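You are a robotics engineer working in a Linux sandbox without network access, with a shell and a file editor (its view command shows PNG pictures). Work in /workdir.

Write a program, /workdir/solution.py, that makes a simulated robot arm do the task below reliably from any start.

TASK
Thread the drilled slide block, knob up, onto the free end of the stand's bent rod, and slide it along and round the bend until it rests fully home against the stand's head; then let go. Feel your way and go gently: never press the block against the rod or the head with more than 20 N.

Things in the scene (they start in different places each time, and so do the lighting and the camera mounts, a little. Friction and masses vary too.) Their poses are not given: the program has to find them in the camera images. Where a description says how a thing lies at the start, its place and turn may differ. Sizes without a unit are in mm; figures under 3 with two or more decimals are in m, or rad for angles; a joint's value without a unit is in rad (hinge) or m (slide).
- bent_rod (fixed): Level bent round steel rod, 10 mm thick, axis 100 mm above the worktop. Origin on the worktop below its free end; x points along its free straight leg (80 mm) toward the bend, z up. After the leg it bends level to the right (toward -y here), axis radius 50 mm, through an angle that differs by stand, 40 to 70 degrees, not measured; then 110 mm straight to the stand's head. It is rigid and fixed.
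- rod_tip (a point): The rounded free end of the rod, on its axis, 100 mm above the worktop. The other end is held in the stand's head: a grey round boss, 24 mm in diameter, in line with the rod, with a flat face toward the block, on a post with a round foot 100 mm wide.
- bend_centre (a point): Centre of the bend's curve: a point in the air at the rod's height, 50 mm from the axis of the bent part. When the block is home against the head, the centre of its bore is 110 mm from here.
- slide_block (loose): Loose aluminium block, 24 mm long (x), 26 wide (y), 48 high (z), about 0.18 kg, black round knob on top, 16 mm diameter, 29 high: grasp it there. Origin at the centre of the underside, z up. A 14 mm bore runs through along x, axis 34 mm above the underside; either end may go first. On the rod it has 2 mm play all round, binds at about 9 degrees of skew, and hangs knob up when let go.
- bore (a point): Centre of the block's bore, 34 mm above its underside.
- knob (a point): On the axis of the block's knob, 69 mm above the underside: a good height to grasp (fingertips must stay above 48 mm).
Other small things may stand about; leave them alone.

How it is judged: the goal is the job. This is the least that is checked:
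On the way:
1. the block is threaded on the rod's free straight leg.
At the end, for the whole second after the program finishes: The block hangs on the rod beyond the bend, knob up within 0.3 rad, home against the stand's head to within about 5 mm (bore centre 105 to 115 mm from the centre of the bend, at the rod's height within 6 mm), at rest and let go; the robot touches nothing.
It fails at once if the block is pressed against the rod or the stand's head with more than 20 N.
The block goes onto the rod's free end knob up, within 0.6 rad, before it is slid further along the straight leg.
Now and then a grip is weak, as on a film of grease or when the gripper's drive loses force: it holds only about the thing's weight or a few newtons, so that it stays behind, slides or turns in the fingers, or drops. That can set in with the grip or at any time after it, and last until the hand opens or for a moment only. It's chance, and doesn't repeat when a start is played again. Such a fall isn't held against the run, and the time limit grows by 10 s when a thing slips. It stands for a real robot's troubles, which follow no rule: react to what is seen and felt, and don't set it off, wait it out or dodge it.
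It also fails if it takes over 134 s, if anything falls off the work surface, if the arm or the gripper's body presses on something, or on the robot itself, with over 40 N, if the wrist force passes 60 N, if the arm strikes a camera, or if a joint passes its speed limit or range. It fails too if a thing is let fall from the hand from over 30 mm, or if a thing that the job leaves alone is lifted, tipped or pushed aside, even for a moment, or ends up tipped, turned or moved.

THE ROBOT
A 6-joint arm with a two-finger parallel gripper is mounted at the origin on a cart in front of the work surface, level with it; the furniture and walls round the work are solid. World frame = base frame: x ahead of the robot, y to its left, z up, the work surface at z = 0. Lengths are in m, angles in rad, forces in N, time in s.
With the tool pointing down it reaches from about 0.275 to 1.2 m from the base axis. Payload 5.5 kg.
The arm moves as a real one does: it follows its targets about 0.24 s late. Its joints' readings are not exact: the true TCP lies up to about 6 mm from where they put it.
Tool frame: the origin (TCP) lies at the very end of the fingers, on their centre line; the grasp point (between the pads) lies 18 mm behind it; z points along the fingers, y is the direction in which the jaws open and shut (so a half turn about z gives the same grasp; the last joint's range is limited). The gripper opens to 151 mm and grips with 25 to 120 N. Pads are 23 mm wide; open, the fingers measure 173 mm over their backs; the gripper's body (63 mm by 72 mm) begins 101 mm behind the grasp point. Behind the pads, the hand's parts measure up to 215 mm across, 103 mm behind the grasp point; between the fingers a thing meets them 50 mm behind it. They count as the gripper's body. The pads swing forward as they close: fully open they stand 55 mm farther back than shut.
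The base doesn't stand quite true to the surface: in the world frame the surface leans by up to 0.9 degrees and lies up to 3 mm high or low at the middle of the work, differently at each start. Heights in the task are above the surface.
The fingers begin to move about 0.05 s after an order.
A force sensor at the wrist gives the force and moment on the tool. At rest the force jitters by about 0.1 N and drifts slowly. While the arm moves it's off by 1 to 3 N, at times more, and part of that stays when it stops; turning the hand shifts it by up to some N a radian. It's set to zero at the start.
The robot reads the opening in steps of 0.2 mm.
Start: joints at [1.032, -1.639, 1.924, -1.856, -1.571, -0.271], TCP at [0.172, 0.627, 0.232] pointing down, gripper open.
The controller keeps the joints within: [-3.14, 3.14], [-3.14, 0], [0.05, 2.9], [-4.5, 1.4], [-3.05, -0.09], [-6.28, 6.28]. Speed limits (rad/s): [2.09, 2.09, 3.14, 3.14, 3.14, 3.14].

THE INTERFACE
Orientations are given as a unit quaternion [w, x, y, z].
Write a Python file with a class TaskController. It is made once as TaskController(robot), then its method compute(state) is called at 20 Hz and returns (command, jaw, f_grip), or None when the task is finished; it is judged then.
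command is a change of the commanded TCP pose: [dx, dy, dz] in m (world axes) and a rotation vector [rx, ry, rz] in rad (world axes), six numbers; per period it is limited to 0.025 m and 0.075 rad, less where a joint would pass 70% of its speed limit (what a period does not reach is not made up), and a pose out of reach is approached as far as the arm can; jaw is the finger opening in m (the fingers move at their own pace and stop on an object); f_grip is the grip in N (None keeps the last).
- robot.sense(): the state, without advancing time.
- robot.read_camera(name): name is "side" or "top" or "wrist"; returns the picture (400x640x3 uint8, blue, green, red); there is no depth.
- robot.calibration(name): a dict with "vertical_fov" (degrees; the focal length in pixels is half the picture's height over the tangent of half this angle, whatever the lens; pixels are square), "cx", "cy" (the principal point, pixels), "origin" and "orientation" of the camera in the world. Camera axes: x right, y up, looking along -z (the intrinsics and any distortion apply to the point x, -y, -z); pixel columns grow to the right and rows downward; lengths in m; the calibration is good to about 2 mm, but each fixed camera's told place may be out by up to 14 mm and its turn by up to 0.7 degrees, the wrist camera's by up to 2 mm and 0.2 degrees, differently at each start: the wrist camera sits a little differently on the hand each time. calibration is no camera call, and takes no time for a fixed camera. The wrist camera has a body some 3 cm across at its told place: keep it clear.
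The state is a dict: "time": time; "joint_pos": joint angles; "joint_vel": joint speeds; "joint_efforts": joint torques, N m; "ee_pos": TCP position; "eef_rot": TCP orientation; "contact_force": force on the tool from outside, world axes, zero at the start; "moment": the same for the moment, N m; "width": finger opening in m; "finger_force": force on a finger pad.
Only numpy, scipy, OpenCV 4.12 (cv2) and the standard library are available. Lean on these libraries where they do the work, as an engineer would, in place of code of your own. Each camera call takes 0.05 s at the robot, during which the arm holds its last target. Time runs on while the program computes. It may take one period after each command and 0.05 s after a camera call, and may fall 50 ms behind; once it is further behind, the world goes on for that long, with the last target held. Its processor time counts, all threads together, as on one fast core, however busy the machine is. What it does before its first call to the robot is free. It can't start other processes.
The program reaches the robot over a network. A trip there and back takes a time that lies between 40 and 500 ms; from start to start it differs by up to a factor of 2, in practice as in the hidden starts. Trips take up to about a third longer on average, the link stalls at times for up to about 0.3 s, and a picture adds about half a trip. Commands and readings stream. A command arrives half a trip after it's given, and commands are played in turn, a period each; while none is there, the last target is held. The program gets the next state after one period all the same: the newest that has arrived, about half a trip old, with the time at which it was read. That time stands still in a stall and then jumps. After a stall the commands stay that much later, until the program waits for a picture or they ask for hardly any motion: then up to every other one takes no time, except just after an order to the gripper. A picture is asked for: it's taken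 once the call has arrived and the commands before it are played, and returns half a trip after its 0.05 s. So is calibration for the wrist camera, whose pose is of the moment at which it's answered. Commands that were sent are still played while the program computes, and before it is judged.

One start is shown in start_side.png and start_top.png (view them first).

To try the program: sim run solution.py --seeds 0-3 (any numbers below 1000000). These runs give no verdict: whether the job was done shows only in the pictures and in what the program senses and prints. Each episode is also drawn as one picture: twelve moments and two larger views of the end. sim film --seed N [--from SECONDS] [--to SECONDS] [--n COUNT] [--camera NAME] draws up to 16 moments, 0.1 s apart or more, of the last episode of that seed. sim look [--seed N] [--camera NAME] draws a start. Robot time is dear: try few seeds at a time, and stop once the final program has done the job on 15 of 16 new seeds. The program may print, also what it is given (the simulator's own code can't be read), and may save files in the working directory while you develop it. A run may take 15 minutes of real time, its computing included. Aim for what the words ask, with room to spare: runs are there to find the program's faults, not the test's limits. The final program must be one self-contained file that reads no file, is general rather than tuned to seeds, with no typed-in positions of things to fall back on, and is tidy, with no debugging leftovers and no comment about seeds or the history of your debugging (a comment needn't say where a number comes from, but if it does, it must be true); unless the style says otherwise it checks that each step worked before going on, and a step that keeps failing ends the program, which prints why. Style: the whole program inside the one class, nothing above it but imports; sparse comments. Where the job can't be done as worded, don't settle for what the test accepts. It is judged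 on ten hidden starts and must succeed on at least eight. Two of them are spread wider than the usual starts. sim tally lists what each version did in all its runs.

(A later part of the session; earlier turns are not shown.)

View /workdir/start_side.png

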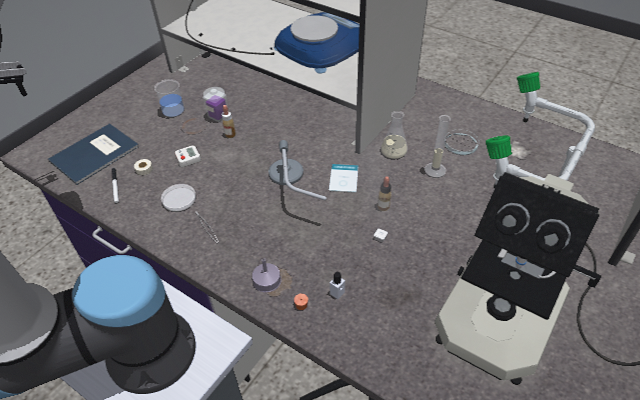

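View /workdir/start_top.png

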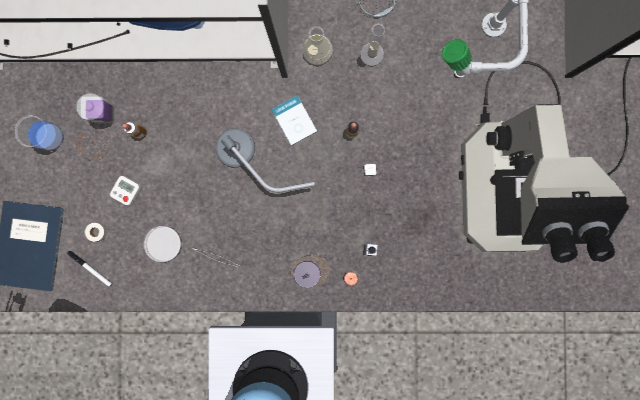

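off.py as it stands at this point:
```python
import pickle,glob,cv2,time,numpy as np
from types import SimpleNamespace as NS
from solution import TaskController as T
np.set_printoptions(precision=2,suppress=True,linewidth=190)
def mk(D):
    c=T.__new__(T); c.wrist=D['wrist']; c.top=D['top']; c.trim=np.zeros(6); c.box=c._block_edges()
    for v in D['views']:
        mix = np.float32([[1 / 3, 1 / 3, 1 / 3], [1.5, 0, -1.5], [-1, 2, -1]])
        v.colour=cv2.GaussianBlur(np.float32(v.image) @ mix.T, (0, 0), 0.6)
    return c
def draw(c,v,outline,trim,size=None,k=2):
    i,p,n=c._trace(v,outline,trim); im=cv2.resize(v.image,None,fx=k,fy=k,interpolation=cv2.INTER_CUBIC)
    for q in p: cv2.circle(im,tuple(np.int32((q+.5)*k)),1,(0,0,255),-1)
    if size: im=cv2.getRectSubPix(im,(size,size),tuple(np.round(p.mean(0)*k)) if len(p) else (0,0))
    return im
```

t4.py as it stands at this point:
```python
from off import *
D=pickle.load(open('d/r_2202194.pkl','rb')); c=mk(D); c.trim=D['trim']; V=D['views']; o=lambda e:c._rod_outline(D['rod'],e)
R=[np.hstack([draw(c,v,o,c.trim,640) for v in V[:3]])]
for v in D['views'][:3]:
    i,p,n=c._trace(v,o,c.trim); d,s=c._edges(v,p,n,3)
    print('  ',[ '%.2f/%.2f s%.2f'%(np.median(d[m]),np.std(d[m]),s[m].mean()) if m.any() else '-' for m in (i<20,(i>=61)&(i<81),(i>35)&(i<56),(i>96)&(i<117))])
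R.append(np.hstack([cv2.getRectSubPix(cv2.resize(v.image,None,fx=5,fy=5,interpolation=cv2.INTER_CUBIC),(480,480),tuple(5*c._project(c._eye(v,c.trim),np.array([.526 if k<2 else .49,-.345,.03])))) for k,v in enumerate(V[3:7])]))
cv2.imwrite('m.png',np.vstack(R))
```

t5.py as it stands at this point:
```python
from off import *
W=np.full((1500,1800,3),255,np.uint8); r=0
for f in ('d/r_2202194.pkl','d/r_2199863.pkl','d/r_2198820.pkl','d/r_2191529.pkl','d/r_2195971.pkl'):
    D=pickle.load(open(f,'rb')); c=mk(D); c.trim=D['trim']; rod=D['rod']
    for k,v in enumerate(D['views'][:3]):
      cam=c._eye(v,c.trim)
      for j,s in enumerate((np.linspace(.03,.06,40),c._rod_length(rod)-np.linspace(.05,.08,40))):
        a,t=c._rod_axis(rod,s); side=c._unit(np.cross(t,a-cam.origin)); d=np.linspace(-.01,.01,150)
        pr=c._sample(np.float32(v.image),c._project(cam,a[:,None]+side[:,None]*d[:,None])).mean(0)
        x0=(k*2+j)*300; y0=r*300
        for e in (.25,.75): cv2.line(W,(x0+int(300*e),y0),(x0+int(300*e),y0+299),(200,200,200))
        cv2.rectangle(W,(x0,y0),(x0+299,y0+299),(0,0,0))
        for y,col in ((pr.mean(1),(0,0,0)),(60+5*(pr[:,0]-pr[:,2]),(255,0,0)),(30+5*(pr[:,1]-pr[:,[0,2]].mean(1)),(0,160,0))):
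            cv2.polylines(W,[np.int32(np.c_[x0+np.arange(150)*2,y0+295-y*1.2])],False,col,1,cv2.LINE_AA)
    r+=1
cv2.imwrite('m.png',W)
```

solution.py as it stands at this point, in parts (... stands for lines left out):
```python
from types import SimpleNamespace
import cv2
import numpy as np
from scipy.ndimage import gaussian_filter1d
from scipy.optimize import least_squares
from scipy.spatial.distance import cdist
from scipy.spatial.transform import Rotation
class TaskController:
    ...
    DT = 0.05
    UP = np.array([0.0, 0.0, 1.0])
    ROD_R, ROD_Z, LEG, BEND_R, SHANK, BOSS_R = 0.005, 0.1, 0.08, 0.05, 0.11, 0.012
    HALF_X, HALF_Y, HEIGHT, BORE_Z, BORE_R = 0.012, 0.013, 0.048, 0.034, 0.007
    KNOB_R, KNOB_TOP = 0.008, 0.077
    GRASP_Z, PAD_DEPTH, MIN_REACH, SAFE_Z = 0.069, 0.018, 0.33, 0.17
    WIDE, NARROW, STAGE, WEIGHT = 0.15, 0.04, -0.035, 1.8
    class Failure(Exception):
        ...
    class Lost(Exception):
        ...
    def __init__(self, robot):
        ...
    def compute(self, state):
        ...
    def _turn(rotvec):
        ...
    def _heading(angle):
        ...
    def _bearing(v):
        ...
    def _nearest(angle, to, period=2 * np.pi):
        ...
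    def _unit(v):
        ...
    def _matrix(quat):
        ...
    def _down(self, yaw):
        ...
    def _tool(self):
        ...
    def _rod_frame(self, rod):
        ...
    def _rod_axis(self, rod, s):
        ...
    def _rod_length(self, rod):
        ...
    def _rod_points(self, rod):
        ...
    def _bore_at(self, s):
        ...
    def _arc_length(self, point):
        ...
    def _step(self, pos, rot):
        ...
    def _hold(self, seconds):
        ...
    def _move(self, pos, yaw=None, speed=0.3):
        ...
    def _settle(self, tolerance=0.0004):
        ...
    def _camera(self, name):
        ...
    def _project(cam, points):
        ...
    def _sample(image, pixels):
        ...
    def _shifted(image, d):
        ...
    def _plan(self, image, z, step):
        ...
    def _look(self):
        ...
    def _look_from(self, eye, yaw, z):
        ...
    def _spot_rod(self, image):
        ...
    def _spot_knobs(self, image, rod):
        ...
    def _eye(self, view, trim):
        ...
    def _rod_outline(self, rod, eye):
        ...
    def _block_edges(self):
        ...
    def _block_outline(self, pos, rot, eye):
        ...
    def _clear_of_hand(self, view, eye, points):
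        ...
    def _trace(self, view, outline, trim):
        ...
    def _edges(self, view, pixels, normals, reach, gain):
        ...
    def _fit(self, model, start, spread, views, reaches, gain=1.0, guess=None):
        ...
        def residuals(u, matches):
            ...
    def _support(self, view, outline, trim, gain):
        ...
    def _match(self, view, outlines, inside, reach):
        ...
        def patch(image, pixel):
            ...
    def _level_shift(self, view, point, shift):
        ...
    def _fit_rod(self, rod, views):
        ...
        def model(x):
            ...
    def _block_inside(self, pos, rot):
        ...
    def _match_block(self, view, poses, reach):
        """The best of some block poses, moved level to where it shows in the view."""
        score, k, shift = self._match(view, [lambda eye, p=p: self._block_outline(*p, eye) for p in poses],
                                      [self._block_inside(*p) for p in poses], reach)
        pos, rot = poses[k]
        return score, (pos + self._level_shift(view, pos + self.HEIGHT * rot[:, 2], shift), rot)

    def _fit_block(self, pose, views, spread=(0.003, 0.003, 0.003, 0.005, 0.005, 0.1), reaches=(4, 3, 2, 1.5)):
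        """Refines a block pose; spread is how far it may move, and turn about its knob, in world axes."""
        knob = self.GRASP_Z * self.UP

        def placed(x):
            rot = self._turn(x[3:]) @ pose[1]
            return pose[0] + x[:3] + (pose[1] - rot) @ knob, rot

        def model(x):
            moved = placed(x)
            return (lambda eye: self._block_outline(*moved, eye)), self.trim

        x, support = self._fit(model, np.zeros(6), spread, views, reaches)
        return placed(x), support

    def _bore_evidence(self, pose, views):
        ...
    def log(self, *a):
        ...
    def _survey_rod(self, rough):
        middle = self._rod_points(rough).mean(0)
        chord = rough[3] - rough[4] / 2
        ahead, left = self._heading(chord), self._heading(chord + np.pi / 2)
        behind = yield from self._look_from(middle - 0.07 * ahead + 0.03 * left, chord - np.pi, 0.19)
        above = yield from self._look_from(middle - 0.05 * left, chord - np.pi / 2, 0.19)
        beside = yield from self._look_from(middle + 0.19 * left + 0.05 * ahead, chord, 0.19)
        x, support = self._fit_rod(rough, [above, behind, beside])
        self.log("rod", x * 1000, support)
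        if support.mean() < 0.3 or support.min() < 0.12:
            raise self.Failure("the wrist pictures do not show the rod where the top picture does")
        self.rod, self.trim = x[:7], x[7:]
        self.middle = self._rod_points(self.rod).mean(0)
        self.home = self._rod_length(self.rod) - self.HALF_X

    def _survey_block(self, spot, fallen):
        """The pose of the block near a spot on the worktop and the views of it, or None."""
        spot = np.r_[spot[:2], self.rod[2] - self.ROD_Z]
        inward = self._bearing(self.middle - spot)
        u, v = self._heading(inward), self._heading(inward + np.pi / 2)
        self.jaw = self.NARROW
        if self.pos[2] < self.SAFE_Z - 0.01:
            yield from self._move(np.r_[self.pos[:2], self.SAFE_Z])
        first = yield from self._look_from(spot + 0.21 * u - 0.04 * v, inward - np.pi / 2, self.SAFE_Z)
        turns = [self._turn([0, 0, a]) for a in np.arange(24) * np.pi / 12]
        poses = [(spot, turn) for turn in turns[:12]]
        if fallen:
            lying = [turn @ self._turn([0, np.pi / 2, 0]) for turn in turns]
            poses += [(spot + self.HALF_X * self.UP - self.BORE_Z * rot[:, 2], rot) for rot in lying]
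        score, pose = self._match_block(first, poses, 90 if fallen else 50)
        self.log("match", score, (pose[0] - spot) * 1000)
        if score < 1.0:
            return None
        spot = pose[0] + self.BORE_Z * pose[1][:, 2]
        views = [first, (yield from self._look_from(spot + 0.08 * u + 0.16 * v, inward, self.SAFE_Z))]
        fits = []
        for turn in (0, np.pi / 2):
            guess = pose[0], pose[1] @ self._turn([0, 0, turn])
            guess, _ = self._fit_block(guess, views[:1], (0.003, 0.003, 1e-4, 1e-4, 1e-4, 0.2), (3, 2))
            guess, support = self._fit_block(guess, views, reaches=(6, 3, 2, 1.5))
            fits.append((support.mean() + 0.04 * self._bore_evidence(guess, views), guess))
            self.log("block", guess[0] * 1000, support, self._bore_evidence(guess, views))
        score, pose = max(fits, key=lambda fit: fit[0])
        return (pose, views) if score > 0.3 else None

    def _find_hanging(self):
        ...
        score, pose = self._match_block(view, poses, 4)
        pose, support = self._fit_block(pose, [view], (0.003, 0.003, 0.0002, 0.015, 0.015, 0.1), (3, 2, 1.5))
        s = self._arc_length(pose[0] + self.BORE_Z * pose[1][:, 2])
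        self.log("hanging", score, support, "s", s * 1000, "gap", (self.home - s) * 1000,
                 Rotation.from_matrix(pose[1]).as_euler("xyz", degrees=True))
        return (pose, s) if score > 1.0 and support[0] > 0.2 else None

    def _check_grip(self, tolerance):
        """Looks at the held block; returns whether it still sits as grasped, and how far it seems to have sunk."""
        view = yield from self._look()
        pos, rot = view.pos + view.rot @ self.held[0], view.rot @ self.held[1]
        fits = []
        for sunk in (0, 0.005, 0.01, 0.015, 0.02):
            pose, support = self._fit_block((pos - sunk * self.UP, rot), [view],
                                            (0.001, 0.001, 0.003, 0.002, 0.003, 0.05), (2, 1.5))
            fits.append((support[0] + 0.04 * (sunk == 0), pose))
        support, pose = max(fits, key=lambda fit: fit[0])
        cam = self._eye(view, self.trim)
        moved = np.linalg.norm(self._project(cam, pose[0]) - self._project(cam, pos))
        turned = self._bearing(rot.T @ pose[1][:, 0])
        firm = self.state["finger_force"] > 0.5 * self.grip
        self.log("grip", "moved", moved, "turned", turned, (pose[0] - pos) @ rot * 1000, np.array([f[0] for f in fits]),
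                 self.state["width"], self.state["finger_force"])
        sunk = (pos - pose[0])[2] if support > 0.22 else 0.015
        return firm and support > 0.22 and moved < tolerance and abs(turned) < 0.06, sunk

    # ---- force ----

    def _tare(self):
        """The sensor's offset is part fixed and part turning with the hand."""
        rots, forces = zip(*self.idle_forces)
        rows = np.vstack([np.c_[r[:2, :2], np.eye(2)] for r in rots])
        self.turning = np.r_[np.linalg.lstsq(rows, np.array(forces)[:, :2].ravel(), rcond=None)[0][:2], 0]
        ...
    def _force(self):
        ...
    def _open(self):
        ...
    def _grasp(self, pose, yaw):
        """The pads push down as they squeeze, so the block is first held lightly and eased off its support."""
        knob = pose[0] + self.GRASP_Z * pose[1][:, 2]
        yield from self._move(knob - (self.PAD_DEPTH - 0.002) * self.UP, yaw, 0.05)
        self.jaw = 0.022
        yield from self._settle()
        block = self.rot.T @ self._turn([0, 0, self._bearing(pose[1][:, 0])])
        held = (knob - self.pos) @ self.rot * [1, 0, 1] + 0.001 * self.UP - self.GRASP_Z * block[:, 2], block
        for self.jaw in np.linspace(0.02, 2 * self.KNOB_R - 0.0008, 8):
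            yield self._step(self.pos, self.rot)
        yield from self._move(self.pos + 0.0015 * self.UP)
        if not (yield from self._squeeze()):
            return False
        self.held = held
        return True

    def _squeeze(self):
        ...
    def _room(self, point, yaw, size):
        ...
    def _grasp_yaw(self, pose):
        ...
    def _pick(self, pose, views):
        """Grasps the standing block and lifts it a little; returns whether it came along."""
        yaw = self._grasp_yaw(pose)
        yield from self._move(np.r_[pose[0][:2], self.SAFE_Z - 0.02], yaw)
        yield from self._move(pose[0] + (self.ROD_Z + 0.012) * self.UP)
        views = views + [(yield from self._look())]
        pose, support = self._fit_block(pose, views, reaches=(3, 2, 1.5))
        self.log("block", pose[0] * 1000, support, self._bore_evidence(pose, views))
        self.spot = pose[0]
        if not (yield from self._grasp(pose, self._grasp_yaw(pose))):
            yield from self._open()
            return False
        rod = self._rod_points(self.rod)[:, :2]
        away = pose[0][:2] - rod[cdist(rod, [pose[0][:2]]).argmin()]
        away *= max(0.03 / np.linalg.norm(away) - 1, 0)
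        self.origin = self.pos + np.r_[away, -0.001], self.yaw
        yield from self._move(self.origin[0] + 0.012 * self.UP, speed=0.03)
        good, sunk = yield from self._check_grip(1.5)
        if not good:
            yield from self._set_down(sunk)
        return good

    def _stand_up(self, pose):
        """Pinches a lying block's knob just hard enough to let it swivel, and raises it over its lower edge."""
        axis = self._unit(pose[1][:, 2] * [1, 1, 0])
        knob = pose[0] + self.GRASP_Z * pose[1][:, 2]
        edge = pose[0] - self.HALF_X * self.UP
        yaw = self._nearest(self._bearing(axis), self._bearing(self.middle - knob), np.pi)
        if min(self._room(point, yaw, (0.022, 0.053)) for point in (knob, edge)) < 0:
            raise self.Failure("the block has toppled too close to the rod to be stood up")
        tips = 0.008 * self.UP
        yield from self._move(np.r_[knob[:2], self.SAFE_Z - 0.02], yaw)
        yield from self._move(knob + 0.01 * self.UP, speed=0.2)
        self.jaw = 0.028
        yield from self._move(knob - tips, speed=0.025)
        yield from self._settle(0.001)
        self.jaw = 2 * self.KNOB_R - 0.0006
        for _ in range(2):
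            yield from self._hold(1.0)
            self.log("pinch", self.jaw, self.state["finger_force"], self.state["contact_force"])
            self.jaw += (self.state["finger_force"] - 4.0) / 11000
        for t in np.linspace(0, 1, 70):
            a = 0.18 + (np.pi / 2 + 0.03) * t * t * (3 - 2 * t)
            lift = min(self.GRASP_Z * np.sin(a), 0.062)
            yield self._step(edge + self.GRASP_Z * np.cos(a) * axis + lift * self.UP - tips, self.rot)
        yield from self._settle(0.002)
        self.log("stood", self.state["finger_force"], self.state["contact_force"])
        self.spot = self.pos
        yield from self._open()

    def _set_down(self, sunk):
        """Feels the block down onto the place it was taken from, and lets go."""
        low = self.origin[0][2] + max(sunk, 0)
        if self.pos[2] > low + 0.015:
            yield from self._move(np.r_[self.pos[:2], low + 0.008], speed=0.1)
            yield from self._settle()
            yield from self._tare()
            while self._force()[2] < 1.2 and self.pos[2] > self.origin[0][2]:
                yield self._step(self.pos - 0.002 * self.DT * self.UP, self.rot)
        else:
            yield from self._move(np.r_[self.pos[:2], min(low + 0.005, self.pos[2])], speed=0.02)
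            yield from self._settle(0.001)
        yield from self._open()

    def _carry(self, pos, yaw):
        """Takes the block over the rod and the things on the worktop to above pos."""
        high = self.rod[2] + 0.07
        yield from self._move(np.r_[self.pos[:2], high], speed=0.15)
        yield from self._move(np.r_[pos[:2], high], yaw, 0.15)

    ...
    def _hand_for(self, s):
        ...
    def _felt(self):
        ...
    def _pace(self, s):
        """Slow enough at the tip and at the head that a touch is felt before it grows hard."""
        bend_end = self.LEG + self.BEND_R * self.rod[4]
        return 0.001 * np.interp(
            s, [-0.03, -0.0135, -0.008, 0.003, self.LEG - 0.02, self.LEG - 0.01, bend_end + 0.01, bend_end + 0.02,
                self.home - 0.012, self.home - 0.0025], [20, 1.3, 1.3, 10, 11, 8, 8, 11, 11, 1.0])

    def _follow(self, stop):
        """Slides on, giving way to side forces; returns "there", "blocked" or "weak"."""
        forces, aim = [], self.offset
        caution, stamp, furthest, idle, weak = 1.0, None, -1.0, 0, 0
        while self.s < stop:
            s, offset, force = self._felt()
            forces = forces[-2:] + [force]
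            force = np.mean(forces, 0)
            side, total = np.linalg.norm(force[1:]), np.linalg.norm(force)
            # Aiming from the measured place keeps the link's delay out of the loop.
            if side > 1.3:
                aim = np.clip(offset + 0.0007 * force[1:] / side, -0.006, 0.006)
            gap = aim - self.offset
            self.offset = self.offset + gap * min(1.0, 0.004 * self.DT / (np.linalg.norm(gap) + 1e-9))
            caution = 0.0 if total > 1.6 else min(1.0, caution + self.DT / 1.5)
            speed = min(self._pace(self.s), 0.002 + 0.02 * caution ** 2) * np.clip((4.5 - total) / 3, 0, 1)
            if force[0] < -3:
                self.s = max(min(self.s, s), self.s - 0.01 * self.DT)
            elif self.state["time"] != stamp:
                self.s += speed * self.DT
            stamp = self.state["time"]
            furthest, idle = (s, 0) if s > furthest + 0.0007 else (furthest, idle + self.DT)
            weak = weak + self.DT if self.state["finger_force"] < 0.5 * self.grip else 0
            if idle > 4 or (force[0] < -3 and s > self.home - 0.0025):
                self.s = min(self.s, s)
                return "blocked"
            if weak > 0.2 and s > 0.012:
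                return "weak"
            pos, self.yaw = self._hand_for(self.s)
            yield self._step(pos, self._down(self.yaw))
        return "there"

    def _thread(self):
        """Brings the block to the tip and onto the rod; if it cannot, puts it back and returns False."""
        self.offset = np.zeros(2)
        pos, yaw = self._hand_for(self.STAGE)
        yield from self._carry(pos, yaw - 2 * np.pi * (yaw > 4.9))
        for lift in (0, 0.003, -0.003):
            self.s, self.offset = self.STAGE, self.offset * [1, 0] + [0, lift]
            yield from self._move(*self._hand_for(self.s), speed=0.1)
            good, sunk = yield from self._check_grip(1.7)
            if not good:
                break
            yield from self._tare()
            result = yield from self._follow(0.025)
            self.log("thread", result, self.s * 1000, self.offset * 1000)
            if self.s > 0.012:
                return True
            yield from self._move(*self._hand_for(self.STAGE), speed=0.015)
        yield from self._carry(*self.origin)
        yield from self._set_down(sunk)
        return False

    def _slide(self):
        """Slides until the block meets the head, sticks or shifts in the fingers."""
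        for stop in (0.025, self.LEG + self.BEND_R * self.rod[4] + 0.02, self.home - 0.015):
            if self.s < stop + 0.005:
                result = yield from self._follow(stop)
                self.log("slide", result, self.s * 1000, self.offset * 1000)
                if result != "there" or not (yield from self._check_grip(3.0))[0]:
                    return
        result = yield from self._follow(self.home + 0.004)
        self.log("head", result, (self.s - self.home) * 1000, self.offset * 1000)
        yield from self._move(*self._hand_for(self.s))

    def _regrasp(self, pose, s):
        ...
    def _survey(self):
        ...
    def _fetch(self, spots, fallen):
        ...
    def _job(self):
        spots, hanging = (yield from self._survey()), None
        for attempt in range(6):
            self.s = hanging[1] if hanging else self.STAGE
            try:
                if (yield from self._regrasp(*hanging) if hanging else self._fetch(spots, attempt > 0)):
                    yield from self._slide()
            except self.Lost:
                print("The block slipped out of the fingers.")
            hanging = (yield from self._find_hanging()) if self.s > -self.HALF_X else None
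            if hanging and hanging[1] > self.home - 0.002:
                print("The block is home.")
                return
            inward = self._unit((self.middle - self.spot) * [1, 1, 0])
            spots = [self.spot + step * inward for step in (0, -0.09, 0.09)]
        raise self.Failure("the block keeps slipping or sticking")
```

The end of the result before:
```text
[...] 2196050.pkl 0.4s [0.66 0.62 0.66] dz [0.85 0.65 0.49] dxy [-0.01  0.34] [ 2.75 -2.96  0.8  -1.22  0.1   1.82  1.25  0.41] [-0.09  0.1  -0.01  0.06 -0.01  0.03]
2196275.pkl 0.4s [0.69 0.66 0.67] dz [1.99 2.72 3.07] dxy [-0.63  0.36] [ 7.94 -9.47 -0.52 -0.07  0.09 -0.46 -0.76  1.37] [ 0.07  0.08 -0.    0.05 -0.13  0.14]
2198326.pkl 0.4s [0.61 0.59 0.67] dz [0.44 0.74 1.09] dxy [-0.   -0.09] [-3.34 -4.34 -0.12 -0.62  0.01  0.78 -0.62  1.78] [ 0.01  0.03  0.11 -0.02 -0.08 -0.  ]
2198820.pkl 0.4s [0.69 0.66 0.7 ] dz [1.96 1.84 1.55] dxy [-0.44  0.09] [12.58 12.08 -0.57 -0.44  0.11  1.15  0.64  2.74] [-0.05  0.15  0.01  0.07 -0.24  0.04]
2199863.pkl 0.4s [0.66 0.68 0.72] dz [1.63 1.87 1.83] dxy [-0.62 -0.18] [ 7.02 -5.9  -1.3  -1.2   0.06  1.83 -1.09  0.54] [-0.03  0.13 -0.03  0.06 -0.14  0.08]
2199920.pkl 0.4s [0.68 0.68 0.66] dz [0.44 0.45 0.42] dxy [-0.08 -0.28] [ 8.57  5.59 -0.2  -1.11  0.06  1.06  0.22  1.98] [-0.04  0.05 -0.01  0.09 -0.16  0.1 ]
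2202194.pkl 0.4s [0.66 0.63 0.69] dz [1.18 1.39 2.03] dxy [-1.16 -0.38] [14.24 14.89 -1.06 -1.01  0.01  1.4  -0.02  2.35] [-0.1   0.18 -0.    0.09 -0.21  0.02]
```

```bash
cd /workdir; sed -i 's/ \* \[1, 0, 1\] + 0.001 \* self.UP - self.GRASP_Z/ * [1, 0, 1] - self.GRASP_Z/; s/support.mean() < 0.3 or support.min() < 0.12/support.mean() < 0.35 or support.min() < 0.2/' solution.py; cat > t7.py <<'E'
from off import *
D=pickle.load(open('d/r_2202194.pkl','rb')); c=mk(D); V=D['views']; r=D['rod'].copy(); r[2]=.1; r[5:]=0
x,q=c._fit_rod(r,[V[1],V[0],V[2]]); c.trim=x[7:]; R=[]
for views in (V[3:5],V[5:7]):
    spot=np.array([.526,-.344,x[2]-.1]); turns=[c._turn([0,0,a]) for a in np.arange(24)*np.pi/12]
    ly=[t@c._turn([0,np.pi/2,0]) for t in turns]
    t=time.process_time()
    sc,pose=c._match_block(views[0],[(spot,t) for t in turns[:12]]+[(spot+.012*c.UP-.034*r[:,2],r) for r in ly],90); print(sc,pose[0]*1000,pose[1][:,2],time.process_time()-t)
    R.append(draw(c,views[0],lambda e:c._block_outline(*pose,e),c.trim,600,5))
    for turn in (0,np.pi/2):
        g=pose[0],pose[1]@c._turn([0,0,turn]); g,_=c._fit_block(g,views[:1],(0.003, 0.003, 1e-4, 1e-4, 1e-4, 0.2), (3, 2)); g,s=c._fit_block(g,views,reaches=(6,3,2,1.5)); print(g[0]*1000,s)
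        if turn==0: R+=[draw(c,v,lambda e:c._block_outline(*g,e),c.trim,600,5) for v in views]
cv2.imwrite('m.png',np.vstack([np.hstack(R[:3]),np.hstack(R[3:])]))
E
python3 t7.py
```

View /workdir/m.png

```text
1.3167935609817505 [ 524.6  -346.59   -1.66] [0. 0. 1.] 0.2507374339999999
[ 524.37 -345.21    0.04] [0.47 0.55]
[ 524.5  -344.78   -0.9 ] [0.37 0.44]
0.9998421669006348 [ 503.86 -389.31   10.34] [-0.87  0.5   0.  ] 0.20945549800000007
[ 503.6  -388.93   12.55] [0.15 0.19]
[ 505.9  -385.67   12.14] [0.15 0.18]
```

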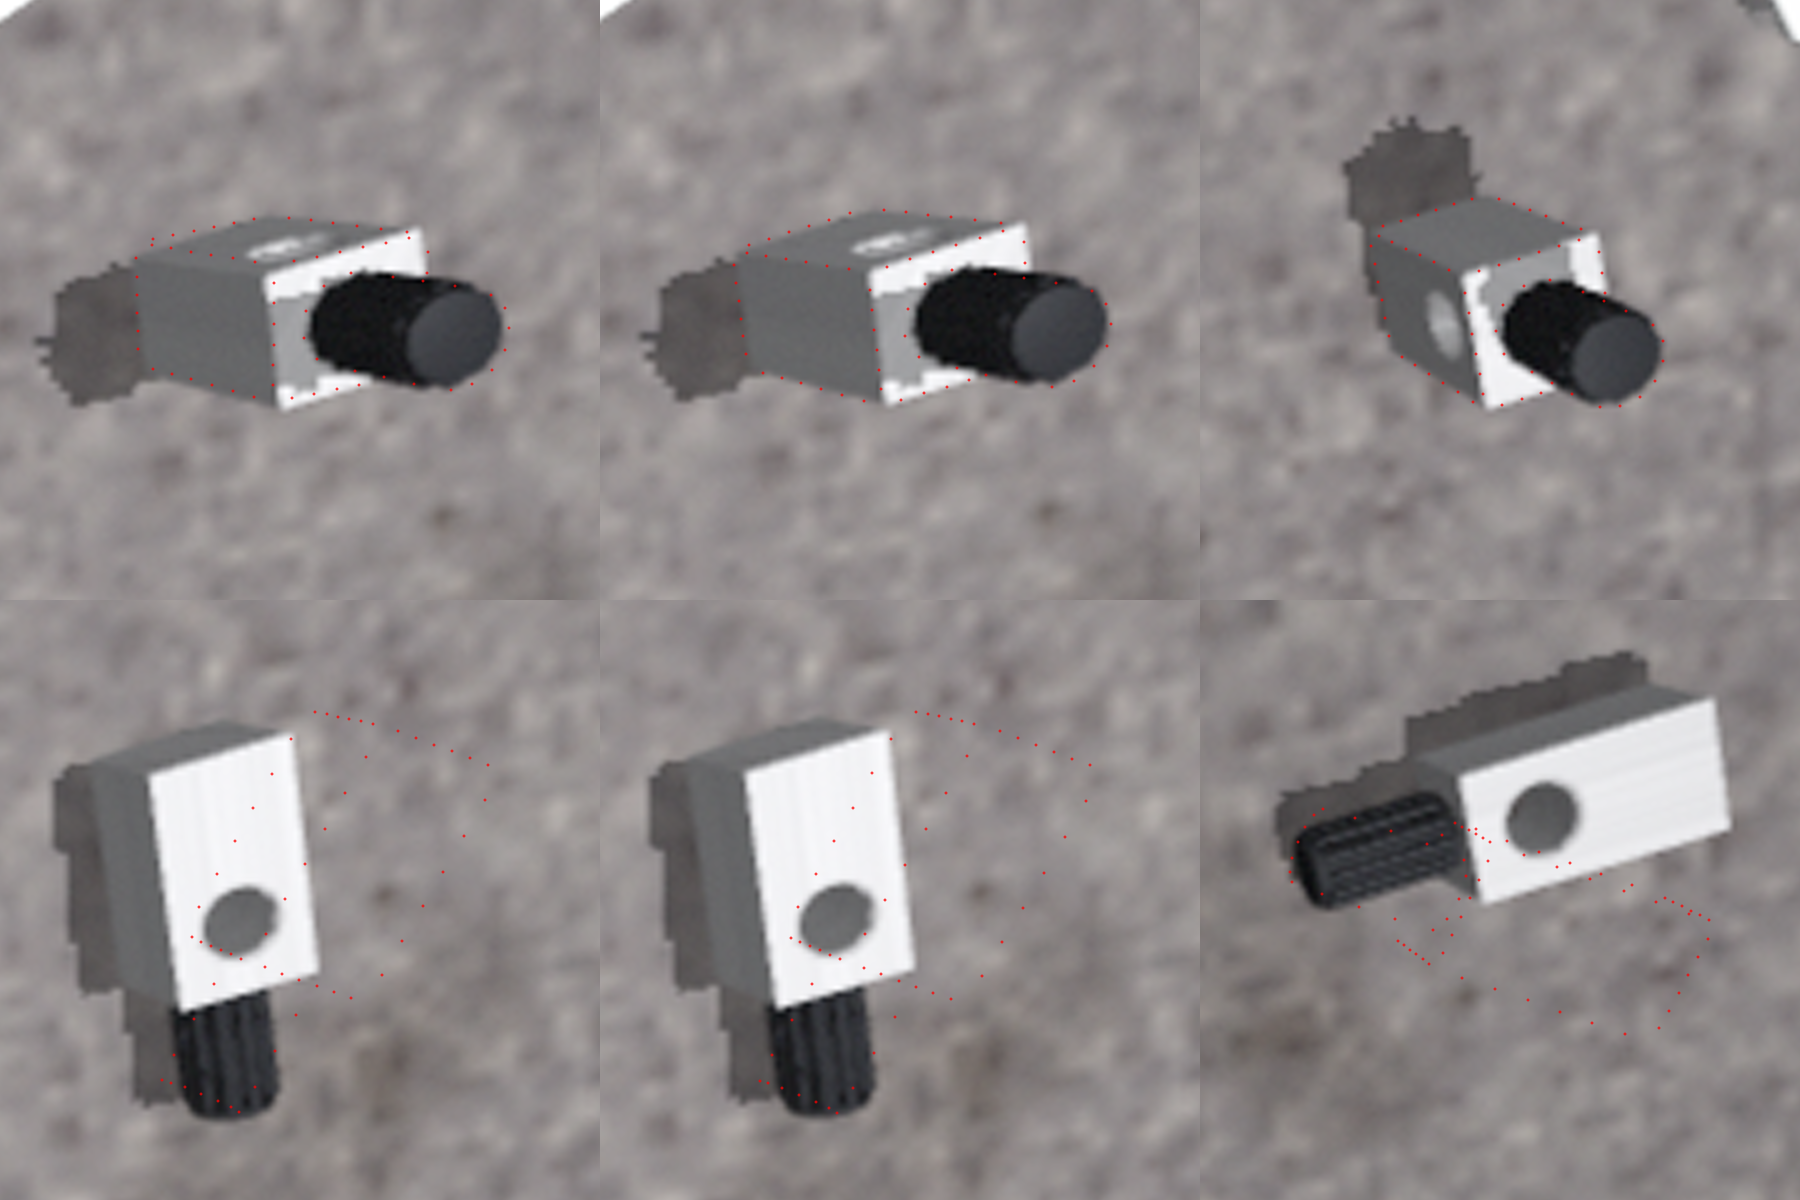

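```bash
cd /workdir; python3 - <<'E'
s=open('solution.py').read()
def rep(a,b):
    global s
    assert s.count(a)==1,(s.count(a),a)
    s=s.replace(a,b)
a=s.index("        turns = [self._turn([0, 0, a]) for a in np.arange(24)"); b=s.index('        self.log("match"')
s=s[:a]+'''        score, pose = self._search_block(first, spot, fallen)
'''+s[b:]
rep('''    def _fit_block(self''','''    def _search_block(self, view, spot, fallen):
        """Looks for the block near a spot, standing or also lying: widely first, then finely round the knob."""
        for step, reach in ((15, 90 if fallen else 50), (5, 12)):
            turns = [self._turn([0, 0, a]) for a in np.radians(np.arange(0, 360, step))]
            poses = [(spot, turn) for turn in turns[:len(turns) // 2]]
            if fallen:
                lying = [turn @ self._turn([0, np.pi / 2, 0]) for turn in turns]
                poses += [(spot + self.HALF_X * self.UP - self.GRASP_Z * rot[:, 2], rot) for rot in lying]
            score, pose = self._match_block(view, poses, reach)
            spot = np.r_[(pose[0] + self.GRASP_Z * pose[1][:, 2])[:2], spot[2]]
        return score, pose

    def _fit_block(self''')
open('solution.py','w').write(s)
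t=open('t7.py').read()
import re
t=re.sub(r"c._match_block\(views\[0\].*?,90\);","c._search_block(views[0],spot,True);",t); open('t7.py','w').write(t)
E
python3 t7.py; cat solution.py dev_tail.py topple.py > dev.py; echo "ANG=[3.14,-1.57,1.57,None]" >> dev.py; sim run dev.py --seeds 21
```

```text
1.3465496301651 [ 524.6  -346.59   -1.66] [0. 0. 1.] 0.33064077599999986
[ 524.35 -345.22    0.01] [0.48 0.54]
[ 524.49 -344.78   -0.88] [0.37 0.44]
1.1791555881500244 [ 510.08 -345.98   10.34] [-0.98 -0.17  0.  ] 0.2890314120000004
[ 511.47 -346.27   13.34] [0.47 0.54]
[ 511.33 -345.52   12.19] [0.34 0.39]
seed 21: ran (60.23 s, 2.51 s of it while the program computed)
  peaks (forces smoothed over 0.04 s; joint_speed as a share of its limit): {'wrist_N': 6.33, 'joint_speed': 0.54}
  printed:
    13.5 rod [ 541.81  -83.33   98.31 1325.69  894.17   13.93   14.67   -1.07   -1.      0.03    1.41   -0.04    2.33] [0.66 0.63 0.69]
    16.7 match 1.326 [-1.91 -5.16 -0.  ]
    20.2 block [ 524.38 -345.25   -0.05] [0.48 0.56] 3.1568
    20.2 block [ 524.6  -344.81   -1.11] [0.36 0.46] -3.0724
    20.2 UPRIGHT
    27.1 match 1.1759 [-13.17  -3.88  12.  ]
    30.7 block [ 511.45 -346.22   13.33] [0.5  0.52] 4.0306
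    30.7 block [ 511.32 -345.66   12.14] [0.37 0.38] -3.9876
    30.7 LYING
    35.8 pinch 0.0154 4.9242 [-0.88  0.24  2.46]
    36.8 pinch 0.0155 4.9243 [-0.96  0.12  2.36]
    40.6 stood 4.5949 [-0.31 -0.62 -1.47]
    44.3 match 1.3388 [ 3.31 -0.8  -0.  ]
    47.9 block [ 528.84 -344.14   -0.15] [0.49 0.57] 2.8824
    47.9 block [ 529.12 -343.69   -1.25] [0.37 0.45] -3.0549
    47.9 UPRIGHT
    55.1 match 1.1388 [ 18.04 -55.09  -0.  ]
    58.6 block [ 547.72 -399.11   -2.5 ] [0.16 0.11] -2.107
    58.6 block [ 547.22 -399.41   -2.85] [0.15 0.14] 2.2522
    Traceback (most recent call last):
      File "/workdir/dev.py", line 850, in compute
        try: o=_Base.compute(self,state)
               ~~~~~~~~~~~~~^^^^^^^^^^^^
      File "/workdir/dev.py", line 43, in compute
        return next(self.steps, None)
      File "/workdir/dev.py", line 873, in _job
        pose,views=yield from self._survey_block(pose[0],True)
        ^^^^^^^^^^
    TypeError: cannot unpack non-iterable NoneType object
    
    /workdir/d/r_2204189.pkl
seed 21 drawn, picture: /workdir/pics/film_17_21.png
1 run
```

```bash
cd /workdir; python3 - <<'E'
s=open('solution.py').read()
def rep(a,b):
    global s
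    assert s.count(a)==1,(s.count(a),a)
    s=s.replace(a,b)
a=s.index("    def _search_block"); b=s.index("    def _fit_block")
s=s[:a]+'''    def _search_block(self, view, spot, lying, reach):
        """Looks for the block near a spot, widely and then finely; returns its edge support and pose."""
        posture = self._turn([0, np.pi / 2 * lying, 0])
        knob = spot + (self.HALF_X if lying else self.GRASP_Z) * self.UP
        for step, pixels in ((10, reach), (5, 12)):
            turns = [self._turn([0, 0, a]) @ posture for a in np.radians(np.arange(0, 360 if lying else 180, step))]
            score, pose = self._match_block(view, [(knob - self.GRASP_Z * rot[:, 2], rot) for rot in turns], pixels)
            knob = pose[0] + self.GRASP_Z * pose[1][:, 2]
        pose, support = self._fit_block(pose, [view], (0.003, 0.003, 1e-4, 1e-4, 1e-4, 0.2), (3, 2))
        self.log("search", lying, score, support)
        return support[0] * (score > 0.95), pose

'''+s[b:]
rep("        score, pose = self._search_block(first, spot, fallen)\n","""        score, pose = max((self._search_block(first, spot, lying, 90 if fallen else 50) for lying in {False, fallen}),
                          key=lambda found: found[0])
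""")
rep("        if score < 1.0:\n            return None\n        spot","        if score < 0.24:\n            return None\n        spot")
open('solution.py','w').write(s)
E
cat > t7.py <<'E'
from off import *
T.log=lambda s,*a:print('   ',*a)
for f,ii,sp in (('d/r_2204189.pkl',(3,5,7,9),[.526,-.344]),('d/r_2199863.pkl',(-1,),[.45,.0]),('d/r_2196050.pkl',(3,),[.56,-.05])):
  D=pickle.load(open(f,'rb')); c=mk(D); V=D['views']; c.trim=D['trim']
  for i in ii:
    t=time.process_time()
    for l in (False,True): s,p=c._search_block(V[i],np.r_[sp,D['rod'][2]-.1],l,90)
    print(i,time.process_time()-t)
E
python3 t7.py;  cat solution.py dev_tail.py topple.py > dev.py; echo "ANG=[-1.57,1.57,0,None]" >> dev.py; sim run dev.py --seeds 22
```

```text
    search False 1.3200201988220215 [0.46]
    search True 1.2041363716125488 [0.23]
3 0.637278596
    search False 0.9415206909179688 [0.2]
    search True 1.157451868057251 [0.49]
5 0.5615050860000002
    search False 1.3296904563903809 [0.46]
    search True 1.2017096281051636 [0.23]
7 0.6875442340000002
    search False 1.141337275505066 [0.11]
    search True 1.5273391008377075 [0.48]
9 0.6113202179999999
    search False 0.6878721117973328 [0.19]
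    search True 0.7683631181716919 [0.24]
-1 0.508372375
    search False 0.720273494720459 [0.2]
    search True 0.7375732064247131 [0.2]
3 0.6451361409999992
seed 22: ran (105.03 s, 5.22 s of it while the program computed)
  peaks (forces smoothed over 0.04 s; joint_speed as a share of its limit): {'wrist_N': 7.41, 'joint_speed': 0.56}
  printed:
    12.9 rod [ 453.78  -26.4    95.35 1694.39  977.61   11.2     6.9    -0.14   -0.93    0.05    1.28    0.63    2.15] [0.7  0.7  0.75]
    16.3 search False 1.5579 [0.43]
    16.3 search True 1.1911 [0.18]
    16.3 match 0.433 [ 1.21 -2.75 -0.01]
    19.8 block [ 437.22 -305.53   -4.47] [0.42 0.37] -2.7191
    19.8 block [ 436.57 -305.57   -4.13] [0.46 0.59] 2.1856
    19.8 UPRIGHT
    26.2 search False 1.0805 [0.23]
    26.2 search True 1.3421 [0.35]
    26.2 match 0.3465 [ -6.58 -13.62  12.  ]
    29.7 block [ 431.14 -317.5    10.46] [0.36 0.53] -2.8695
    29.7 block [ 430.5  -317.2     9.82] [0.55 0.59] 2.7494
    29.7 LYING
    33.9 pinch 0.0154 4.9402 [-0.9   0.52  2.11]
    34.9 pinch 0.0155 4.9404 [-1.03  0.47  2.24]
    38.6 stood 4.7056 [-0.36 -0.55 -1.18]
    42.5 search False 1.5285 [0.45]
    42.5 search True 1.1669 [0.22]
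    42.5 match 0.4457 [ 2.58  4.48 -0.01]
    45.9 block [ 439.45 -300.09   -4.69] [0.43 0.35] -2.7982
    45.9 block [ 439.11 -300.22   -4.43] [0.47 0.55] 2.0998
    45.9 UPRIGHT
    52.2 search False 0.9062 [0.27]
    52.2 search True 1.5449 [0.41]
    52.2 match 0.4092 [ 6.48  9.62 12.  ]
    55.6 block [ 445.92 -288.77   10.45] [0.36 0.53] -2.6974
    55.6 block [ 444.9  -288.31    9.38] [0.49 0.59] 2.7386
    55.6 LYING
    60.0 pinch 0.0154 4.9408 [-0.68  0.87  2.34]
    61.0 pinch 0.0155 4.9419 [-0.61  0.91  2.35]
    64.8 stood 4.7502 [ 0.05  0.43 -0.71]
    68.7 search False 1.5623 [0.44]
    68.7 search True 1.22 [0.17]
    68.7 match 0.4353 [-1.09 -3.09 -0.01]
    72.2 block [ 437.99 -304.6    -4.43] [0.43 0.34] -2.8169
    72.2 block [ 437.47 -304.9    -4.39] [0.49 0.56] 2.369
    72.2 UPRIGHT
    81.1 search False 0.9705 [0.15]
    81.1 search True 1.3864 [0.55]
    81.1 match 0.5496 [10.62 -5.97 12.01]
    84.6 block [ 448.2  -309.6     8.45] [0.57 0.62] 3.5213
    84.6 block [ 448.1  -310.8     6.57] [0.46 0.38] -3.2395
    84.6 LYING
    89.6 pinch 0.0154 4.9128 [ 0.25 -0.02  1.97]
    90.6 pinch 0.0155 4.9133 [0.38 0.01 1.99]
    94.3 stood 4.923 [ 1.52 -0.4  -1.03]
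    100.0 search False 1.5504 [0.43]
    100.0 search True 1.1956 [0.2]
    100.0 match 0.426 [-1.48  1.3  -0.01]
    103.4 block [ 433.98 -302.66   -4.46] [0.42 0.34] -2.9433
    103.4 block [ 433.35 -302.65   -4.13] [0.47 0.57] 2.6438
    103.4 UPRIGHT
    /workdir/d/r_2206154.pkl
seed 22 drawn, picture: /workdir/pics/film_18_22.png
1 run
```

```bash
cd /workdir; python3 - <<'E'
s=open('solution.py').read()
def rep(a,b):
    global s
    assert s.count(a)==1,(s.count(a),a)
    s=s.replace(a,b)
def between(a,b,new):
    global s
    i=s.index(a); j=s.index(b,i); s=s[:i]+new+s[j:]
between("        for _ in range(2):\n            yield from self._hold(1.0)","        for t in np.linspace(0, 1, 70)","        yield from self._hold(0.6)\n")
rep('        self.log("stood", self.state["finger_force"], self.state["contact_force"])\n','')
between("    def _check_grip","    # ---- force ----",'''    def _see_held(self):
        """The block's pose in the hand as it shows now, and by how many pixels it has moved; or None."""
        view = yield from self._look()
        pos, rot = view.pos + view.rot @ self.held[0], view.rot @ self.held[1]
        fits = []
        for sunk in (0, 0.005, 0.01, 0.015, 0.02):
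            pose, support = self._fit_block((pos - sunk * self.UP, rot), [view],
                                            (0.0006, 0.0006, 0.003, 0.002, 0.002, 0.05), (2, 1.5))
            fits.append((support[0] + 0.04 * (sunk == 0), pose))
        support, pose = max(fits, key=lambda fit: fit[0])
        cam = self._eye(view, self.trim)
        shift = np.linalg.norm(self._project(cam, pose[0]) - self._project(cam, pos))
        moved = max(shift, 25 * abs(self._bearing(rot.T @ pose[1][:, 0])))
        self.log("grip", "moved", moved, (pose[0] - pos) @ rot * 1000, np.array([f[0] for f in fits]),
                 self.state["width"], self.state["finger_force"])
        if support < 0.24:
            return None, np.inf
        return ((pose[0] - view.pos) @ view.rot, view.rot.T @ pose[1]), moved

    def _firm(self):
        return self.state["finger_force"] > 0.5 * self.grip

''')
rep("and by how many pixels it has moved; or None.","or None, and by how many pixels it has moved.")
rep('''        good, sunk = yield from self._check_grip(1.5)
        if not good:
            yield from self._set_down(sunk)
        return good
''','''        seen, moved = yield from self._see_held()
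        if moved < 1.5 and self._firm():
            return True
        print("The block does not sit firmly in the fingers; grasping anew.")
        yield from self._set_down(seen)
        return False
''')
between("    def _set_down(self","    def _carry",'''    def _set_down(self, seen):
        """Lowers the block to where it was taken from, allowing for how far it has sunk, and lets go."""
        sunk = max(seen[0][2] - self.held[0][2], 0) if seen else 0.015
        yield from self._move(np.r_[self.pos[:2], min(self.origin[0][2] + sunk + 0.004, self.pos[2])], speed=0.02)
        yield from self._settle(0.001)
        yield from self._open()

''')
rep('''            good, sunk = yield from self._check_grip(1.7)
            if not good:
                break
''','''            seen, moved = yield from self._see_held()
            if moved > 1.5:
                # Untouched, the block can only have sunk or turned, which the picture measures.
                if seen is None or lift:
                    break
                self.held = seen
                yield from self._move(*self._hand_for(self.s), speed=0.05)
                yield from self._settle()
''')
rep('''        yield from self._carry(*self.origin)
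        yield from self._set_down(sunk)
''','''        print("The block will not go on; putting it back to grasp it anew.")
        self.s = self.STAGE
        yield from self._carry(*self.origin)
        yield from self._move(self.origin[0] + 0.025 * self.UP, speed=0.1)
        yield from self._set_down((yield from self._see_held())[0])
''')
rep('''            if self.s > 0.012:
                return True''','''            if self.s > self.HALF_X:
                return True''')
rep('''not (yield from self._check_grip(3.0))[0]:''','''(yield from self._see_held())[1] > 3 or not self._firm():''')
between("    def _follow(self","    def _thread(self",'''    def _follow(self, stop):
        """Slides on, giving way to side forces; returns False if blocked or if the grip seems to fail."""
        forces, aim = [], self.offset
        stamp, furthest, stuck, weak, rubbing, clear = None, -1.0, 0.0, 0.0, 0.0, 2.0
        while self.s < stop:
            s, offset, force = self._felt()
            forces = forces[-2:] + [force]
            force = np.mean(forces, 0)
            side, total = np.linalg.norm(force[1:]), np.linalg.norm(force)
            # Aiming from the measured place keeps the link's delay out of the loop.
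            if side > 1.3:
                aim = np.clip(offset + 0.0007 * force[1:] / side, -0.006, 0.006)
            gap = aim - self.offset
            self.offset = self.offset + gap * min(1.0, 0.004 * self.DT / (np.linalg.norm(gap) + 1e-9))
            clear = 0.0 if total > 1.6 else clear + self.DT
            speed = min(self._pace(self.s), 0.002 + 0.009 * clear ** 2) * np.clip((4.5 - total) / 3, 0, 1)
            if force[0] < -3:
                self.s = max(min(self.s, s), self.s - 0.01 * self.DT)
            elif self.state["time"] != stamp:
                self.s += speed * self.DT
            stamp, on_rod = self.state["time"], s > self.HALF_X
            furthest, stuck = (s, 0.0) if s > furthest + 0.0007 else (furthest, stuck + self.DT)
            weak = weak + self.DT if on_rod and not self._firm() else 0.0
            rubbing = rubbing + self.DT if on_rod and clear < 0.6 else 0.0
            if stuck > 4 or weak > 0.2 or rubbing > 4 or (force[0] < -3 and s > self.home - 0.0025):
                self.log("halt", stuck, weak, rubbing, force)
                self.s = min(self.s, s)
                return False
            pos, self.yaw = self._hand_for(self.s)
            yield self._step(pos, self._down(self.yaw))
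        return True

''')
rep('if result != "there" or','if not result or')
rep("hanging[1] > self.home - 0.002:","hanging[1] > self.home - 0.0025:")
rep('''        self.log("search", lying, score, support)
        return support[0] * (score > 0.95), pose''','''        self.log("search", lying, score, support)
        return support[0] + score / 2, pose''')
rep("returns its edge support and pose","returns a score and its pose")
rep("if score < 0.24:","if score < 0.78:")
open('solution.py','w').write(s)
E
cat > stress.py <<'E'
    def _thread(self):
        self.rod=self.rod+np.r_[self._heading(self.rod[3]+np.pi/2)*ERR[0]+self.UP*ERR[1],0,0,0,0]; self.err=True
        r=yield from _Base._thread(self); return r
    err=False
    def _find_hanging(self):
        if self.err: self.rod=self.rod-np.r_[self._heading(self.rod[3]+np.pi/2)*ERR[0]+self.UP*ERR[1],0,0,0,0]; self.err=False
        return (yield from _Base._find_hanging(self))
    greasy=None
    def _firm(self): return self.greasy is True or _Base._firm(self)
    def _step(self,pos,rot):
        c,j,g=_Base._step(self,pos,rot)
        if GREASE and self.greasy is None and self.held is not None and getattr(self,'s',0)>GREASE: self.greasy=True; print('GREASE',self.state['time'])
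        if self.greasy and self.held is None: self.greasy=False
        return c,(.0162 if self.greasy else j),g
    def _job(self):
        yield from _Base._job(self)
        self.tag='end'; ims=[]
        for k in range(5):
            v=yield from self._look(); b,h=self._bore_at(self.home)
            p,s=self._fit_block((b-.036*self.UP,self._turn([0,0,h])),[v],(0.003, 0.003, 0.0002, 0.05, 0.05, 0.1), (3, 2, 1.5))
            self.log('rest',(p[0]+.077*p[1][:,2]-b)*1000,(p[0]-b)*1000); yield from self._hold(.05*k)
E
cat solution.py dev_tail.py stress.py > dev.py; echo "ERR=(0,.0035); GREASE=.16" >> dev.py; sim run dev.py --seeds 7
cat solution.py dev_tail.py stress.py > dev.py; echo "ERR=(.003,-.002); GREASE=0" >> dev.py; sim run dev.py --seeds 8
```

```text
seed 7: ran (104.6 s, 2.03 s of it while the program computed)
  peaks (forces smoothed over 0.04 s; joint_speed as a share of its limit): {'wrist_N': 5.73, 'joint_speed': 0.54}
  printed:
    13.7 rod [ 561.81  -12.72  101.79 1417.76 1054.22    3.46   -1.97   -0.15   -0.32    0.12    0.61    0.19    1.05] [0.61 0.62 0.67]
    17.1 search False 1.3961 [0.51]
    17.1 match 1.2055 [-1.17 -1.47 -0.01]
    20.6 block [ 469.11 -305.98   -3.24] [0.5 0.5] 2.102
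    20.6 block [ 469.38 -305.71   -3.15] [0.43 0.29] -2.0234
    20.6 room 0.008 1.9368
    23.5 block [ 469.13 -305.82   -3.54] [0.46 0.53 0.52] 2.1004
    23.5 room 0.008 1.9391
    29.3 grip moved 1.1025 [ 0.37 -0.3  -1.4 ] [0.49 0.44 0.24 0.22 0.23] 0.0129 39.9814
    35.6 grip moved 1.1063 [ 0.38 -0.44 -1.21] [0.45 0.43 0.22 0.22 0.23] 0.0129 39.9966
    49.8 thread True 25.516 [ 0.52 -2.87]
    49.8 slide True 25.516 [ 0.52 -2.87]
    51.1 grip moved 0.6673 [ 0.48 -0.35  0.45] [0.38 0.37 0.26 0.26 0.25] 0.0129 40.2389
    65.6 slide True 152.8465 [ 0.52 -2.87]
    67.0 grip moved 0.4462 [ 0.21 -0.1  -0.32] [0.39 0.38 0.24 0.25 0.24] 0.0129 40.2648
    GREASE 67.7667
    74.8 halt 0.0 0.0 4.05 [ 0.01 -0.04  1.57]
    74.8 slide False 183.0745 [0.39 4.99]
    77.5 hanging 1.4383 [0.61] s 158.6404 gap 72.0706 [ 0.08 -0.82 20.41]
    89.1 slide True 215.8404 [0. 0.]
    90.6 grip moved 0.2718 [-0.01 -0.21  0.19] [0.39 0.3  0.18 0.2  0.18] 0.0129 39.9875
    96.6 halt 0.0 0.0 0.25 [-3.03  0.05  1.39]
    96.6 head False -0.0113 [0.04 0.2 ]
    99.9 hanging 1.3266 [0.46] s 230.8121 gap -0.1011 [-0.05 -0.96 22.28]
    The block is home.
    100.5 rest [-0.73 -0.09 41.01] [  0.56   0.42 -35.98]
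    101.0 rest [-0.79  0.01 41.01] [  0.85   0.29 -35.97]
    101.5 rest [-0.79  0.06 41.01] [  0.88   0.35 -35.97]
    102.1 rest [-0.76 -0.07 41.01] [  0.61   0.45 -35.98]
    102.8 rest [-0.78  0.06 41.01] [  0.78   0.21 -35.97]
    WEAK (68.1667, 8.944120929784923, 0.015309000000000001) (74.7583, 0.0, 0.016254) 133
    maxF thread/slide/head [np.float64(3.8), np.float64(1.9), np.float64(6.0)]
    /workdir/d/r_2209608.pkl
seed 7 drawn, picture: /workdir/pics/film_19_7.png
1 run
seed 8: ran (100.29 s, 2.02 s of it while the program computed)
  peaks (forces smoothed over 0.04 s; joint_speed as a share of its limit): {'wrist_N': 5.05, 'joint_speed': 0.59}
  printed:
    13.5 rod [ 440.79  -82.91   97.64 1780.44  780.17    3.53    0.95   -0.02   -0.62    0.07    1.      0.59    0.52] [0.62 0.56 0.72]
    17.2 search False 1.4689 [0.49]
    17.2 match 1.2255 [-2.27 -2.08 -0.  ]
    20.9 block [ 371.03 -255.29   -1.05] [0.49 0.6 ] 3.0043
    20.9 block [ 370.87 -256.14   -3.23] [0.35 0.43] -3.2948
    20.9 room 0.008 1.6584
    23.7 block [ 370.9  -255.32   -0.88] [0.5  0.59 0.63] 2.8206
    23.7 room 0.008 1.6661
    29.8 grip moved 0.6835 [ 0.06  0.33 -0.88] [0.62 0.57 0.29 0.29 0.27] 0.0138 25.8793
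    36.6 grip moved 0.4834 [-0.03  0.08 -1.09] [0.61 0.54 0.27 0.27 0.26] 0.0138 25.8719
    51.7 thread True 25.024 [-1.43  2.97]
    51.7 slide True 25.024 [-1.43  2.97]
    53.0 grip moved 7.9402 [  0.79  -0.46 -16.86] [0.23 0.35 0.34 0.36 0.34] 0.0125 43.2597
    56.1 hanging 1.4051 [0.42] s 23.0727 gap 193.9356 [ -1.03  -0.03 102.18]
    62.6 slide True 25.1459 [0. 0.]
    63.9 grip moved 1.2932 [ 0.27 -0.79 -1.82] [0.5  0.46 0.22 0.25 0.19] 0.0129 40.0066
    76.8 slide True 139.443 [0. 0.]
    78.3 grip moved 1.4424 [ 0.18 -0.92 -1.6 ] [0.54 0.5  0.24 0.26 0.19] 0.0129 40.0155
    84.1 slide True 202.143 [0. 0.]
    85.6 grip moved 1.3099 [ 0.34 -0.78 -2.05] [0.56 0.53 0.25 0.22 0.22] 0.0129 40.004
    91.7 halt 0.7 0.0 0.4 [-3.14  0.12  1.65]
    91.7 head False 0.0518 [0.14 0.53]
    95.2 hanging 1.4292 [0.42] s 216.8297 gap 0.1786 [-0.67 -1.32 57.66]
    The block is home.
    95.8 rest [-1.81 -0.62 41.  ] [  1.19   0.9  -35.93]
    96.4 rest [-1.78 -0.63 41.  ] [  1.18   0.85 -35.93]
    97.0 rest [-1.8  -0.61 41.  ] [  1.2    0.89 -35.93]
    97.7 rest [-1.8 -0.6 41. ] [  1.17   0.87 -35.93]
    98.4 rest [-1.79 -0.61 41.  ] [  1.16   0.84 -35.93]
    maxF thread/slide/head [np.float64(5.3), np.float64(1.1), np.float64(5.6)]
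    /workdir/d/r_2211669.pkl
seed 8 drawn, picture: /workdir/pics/film_20_8.png
1 run
```

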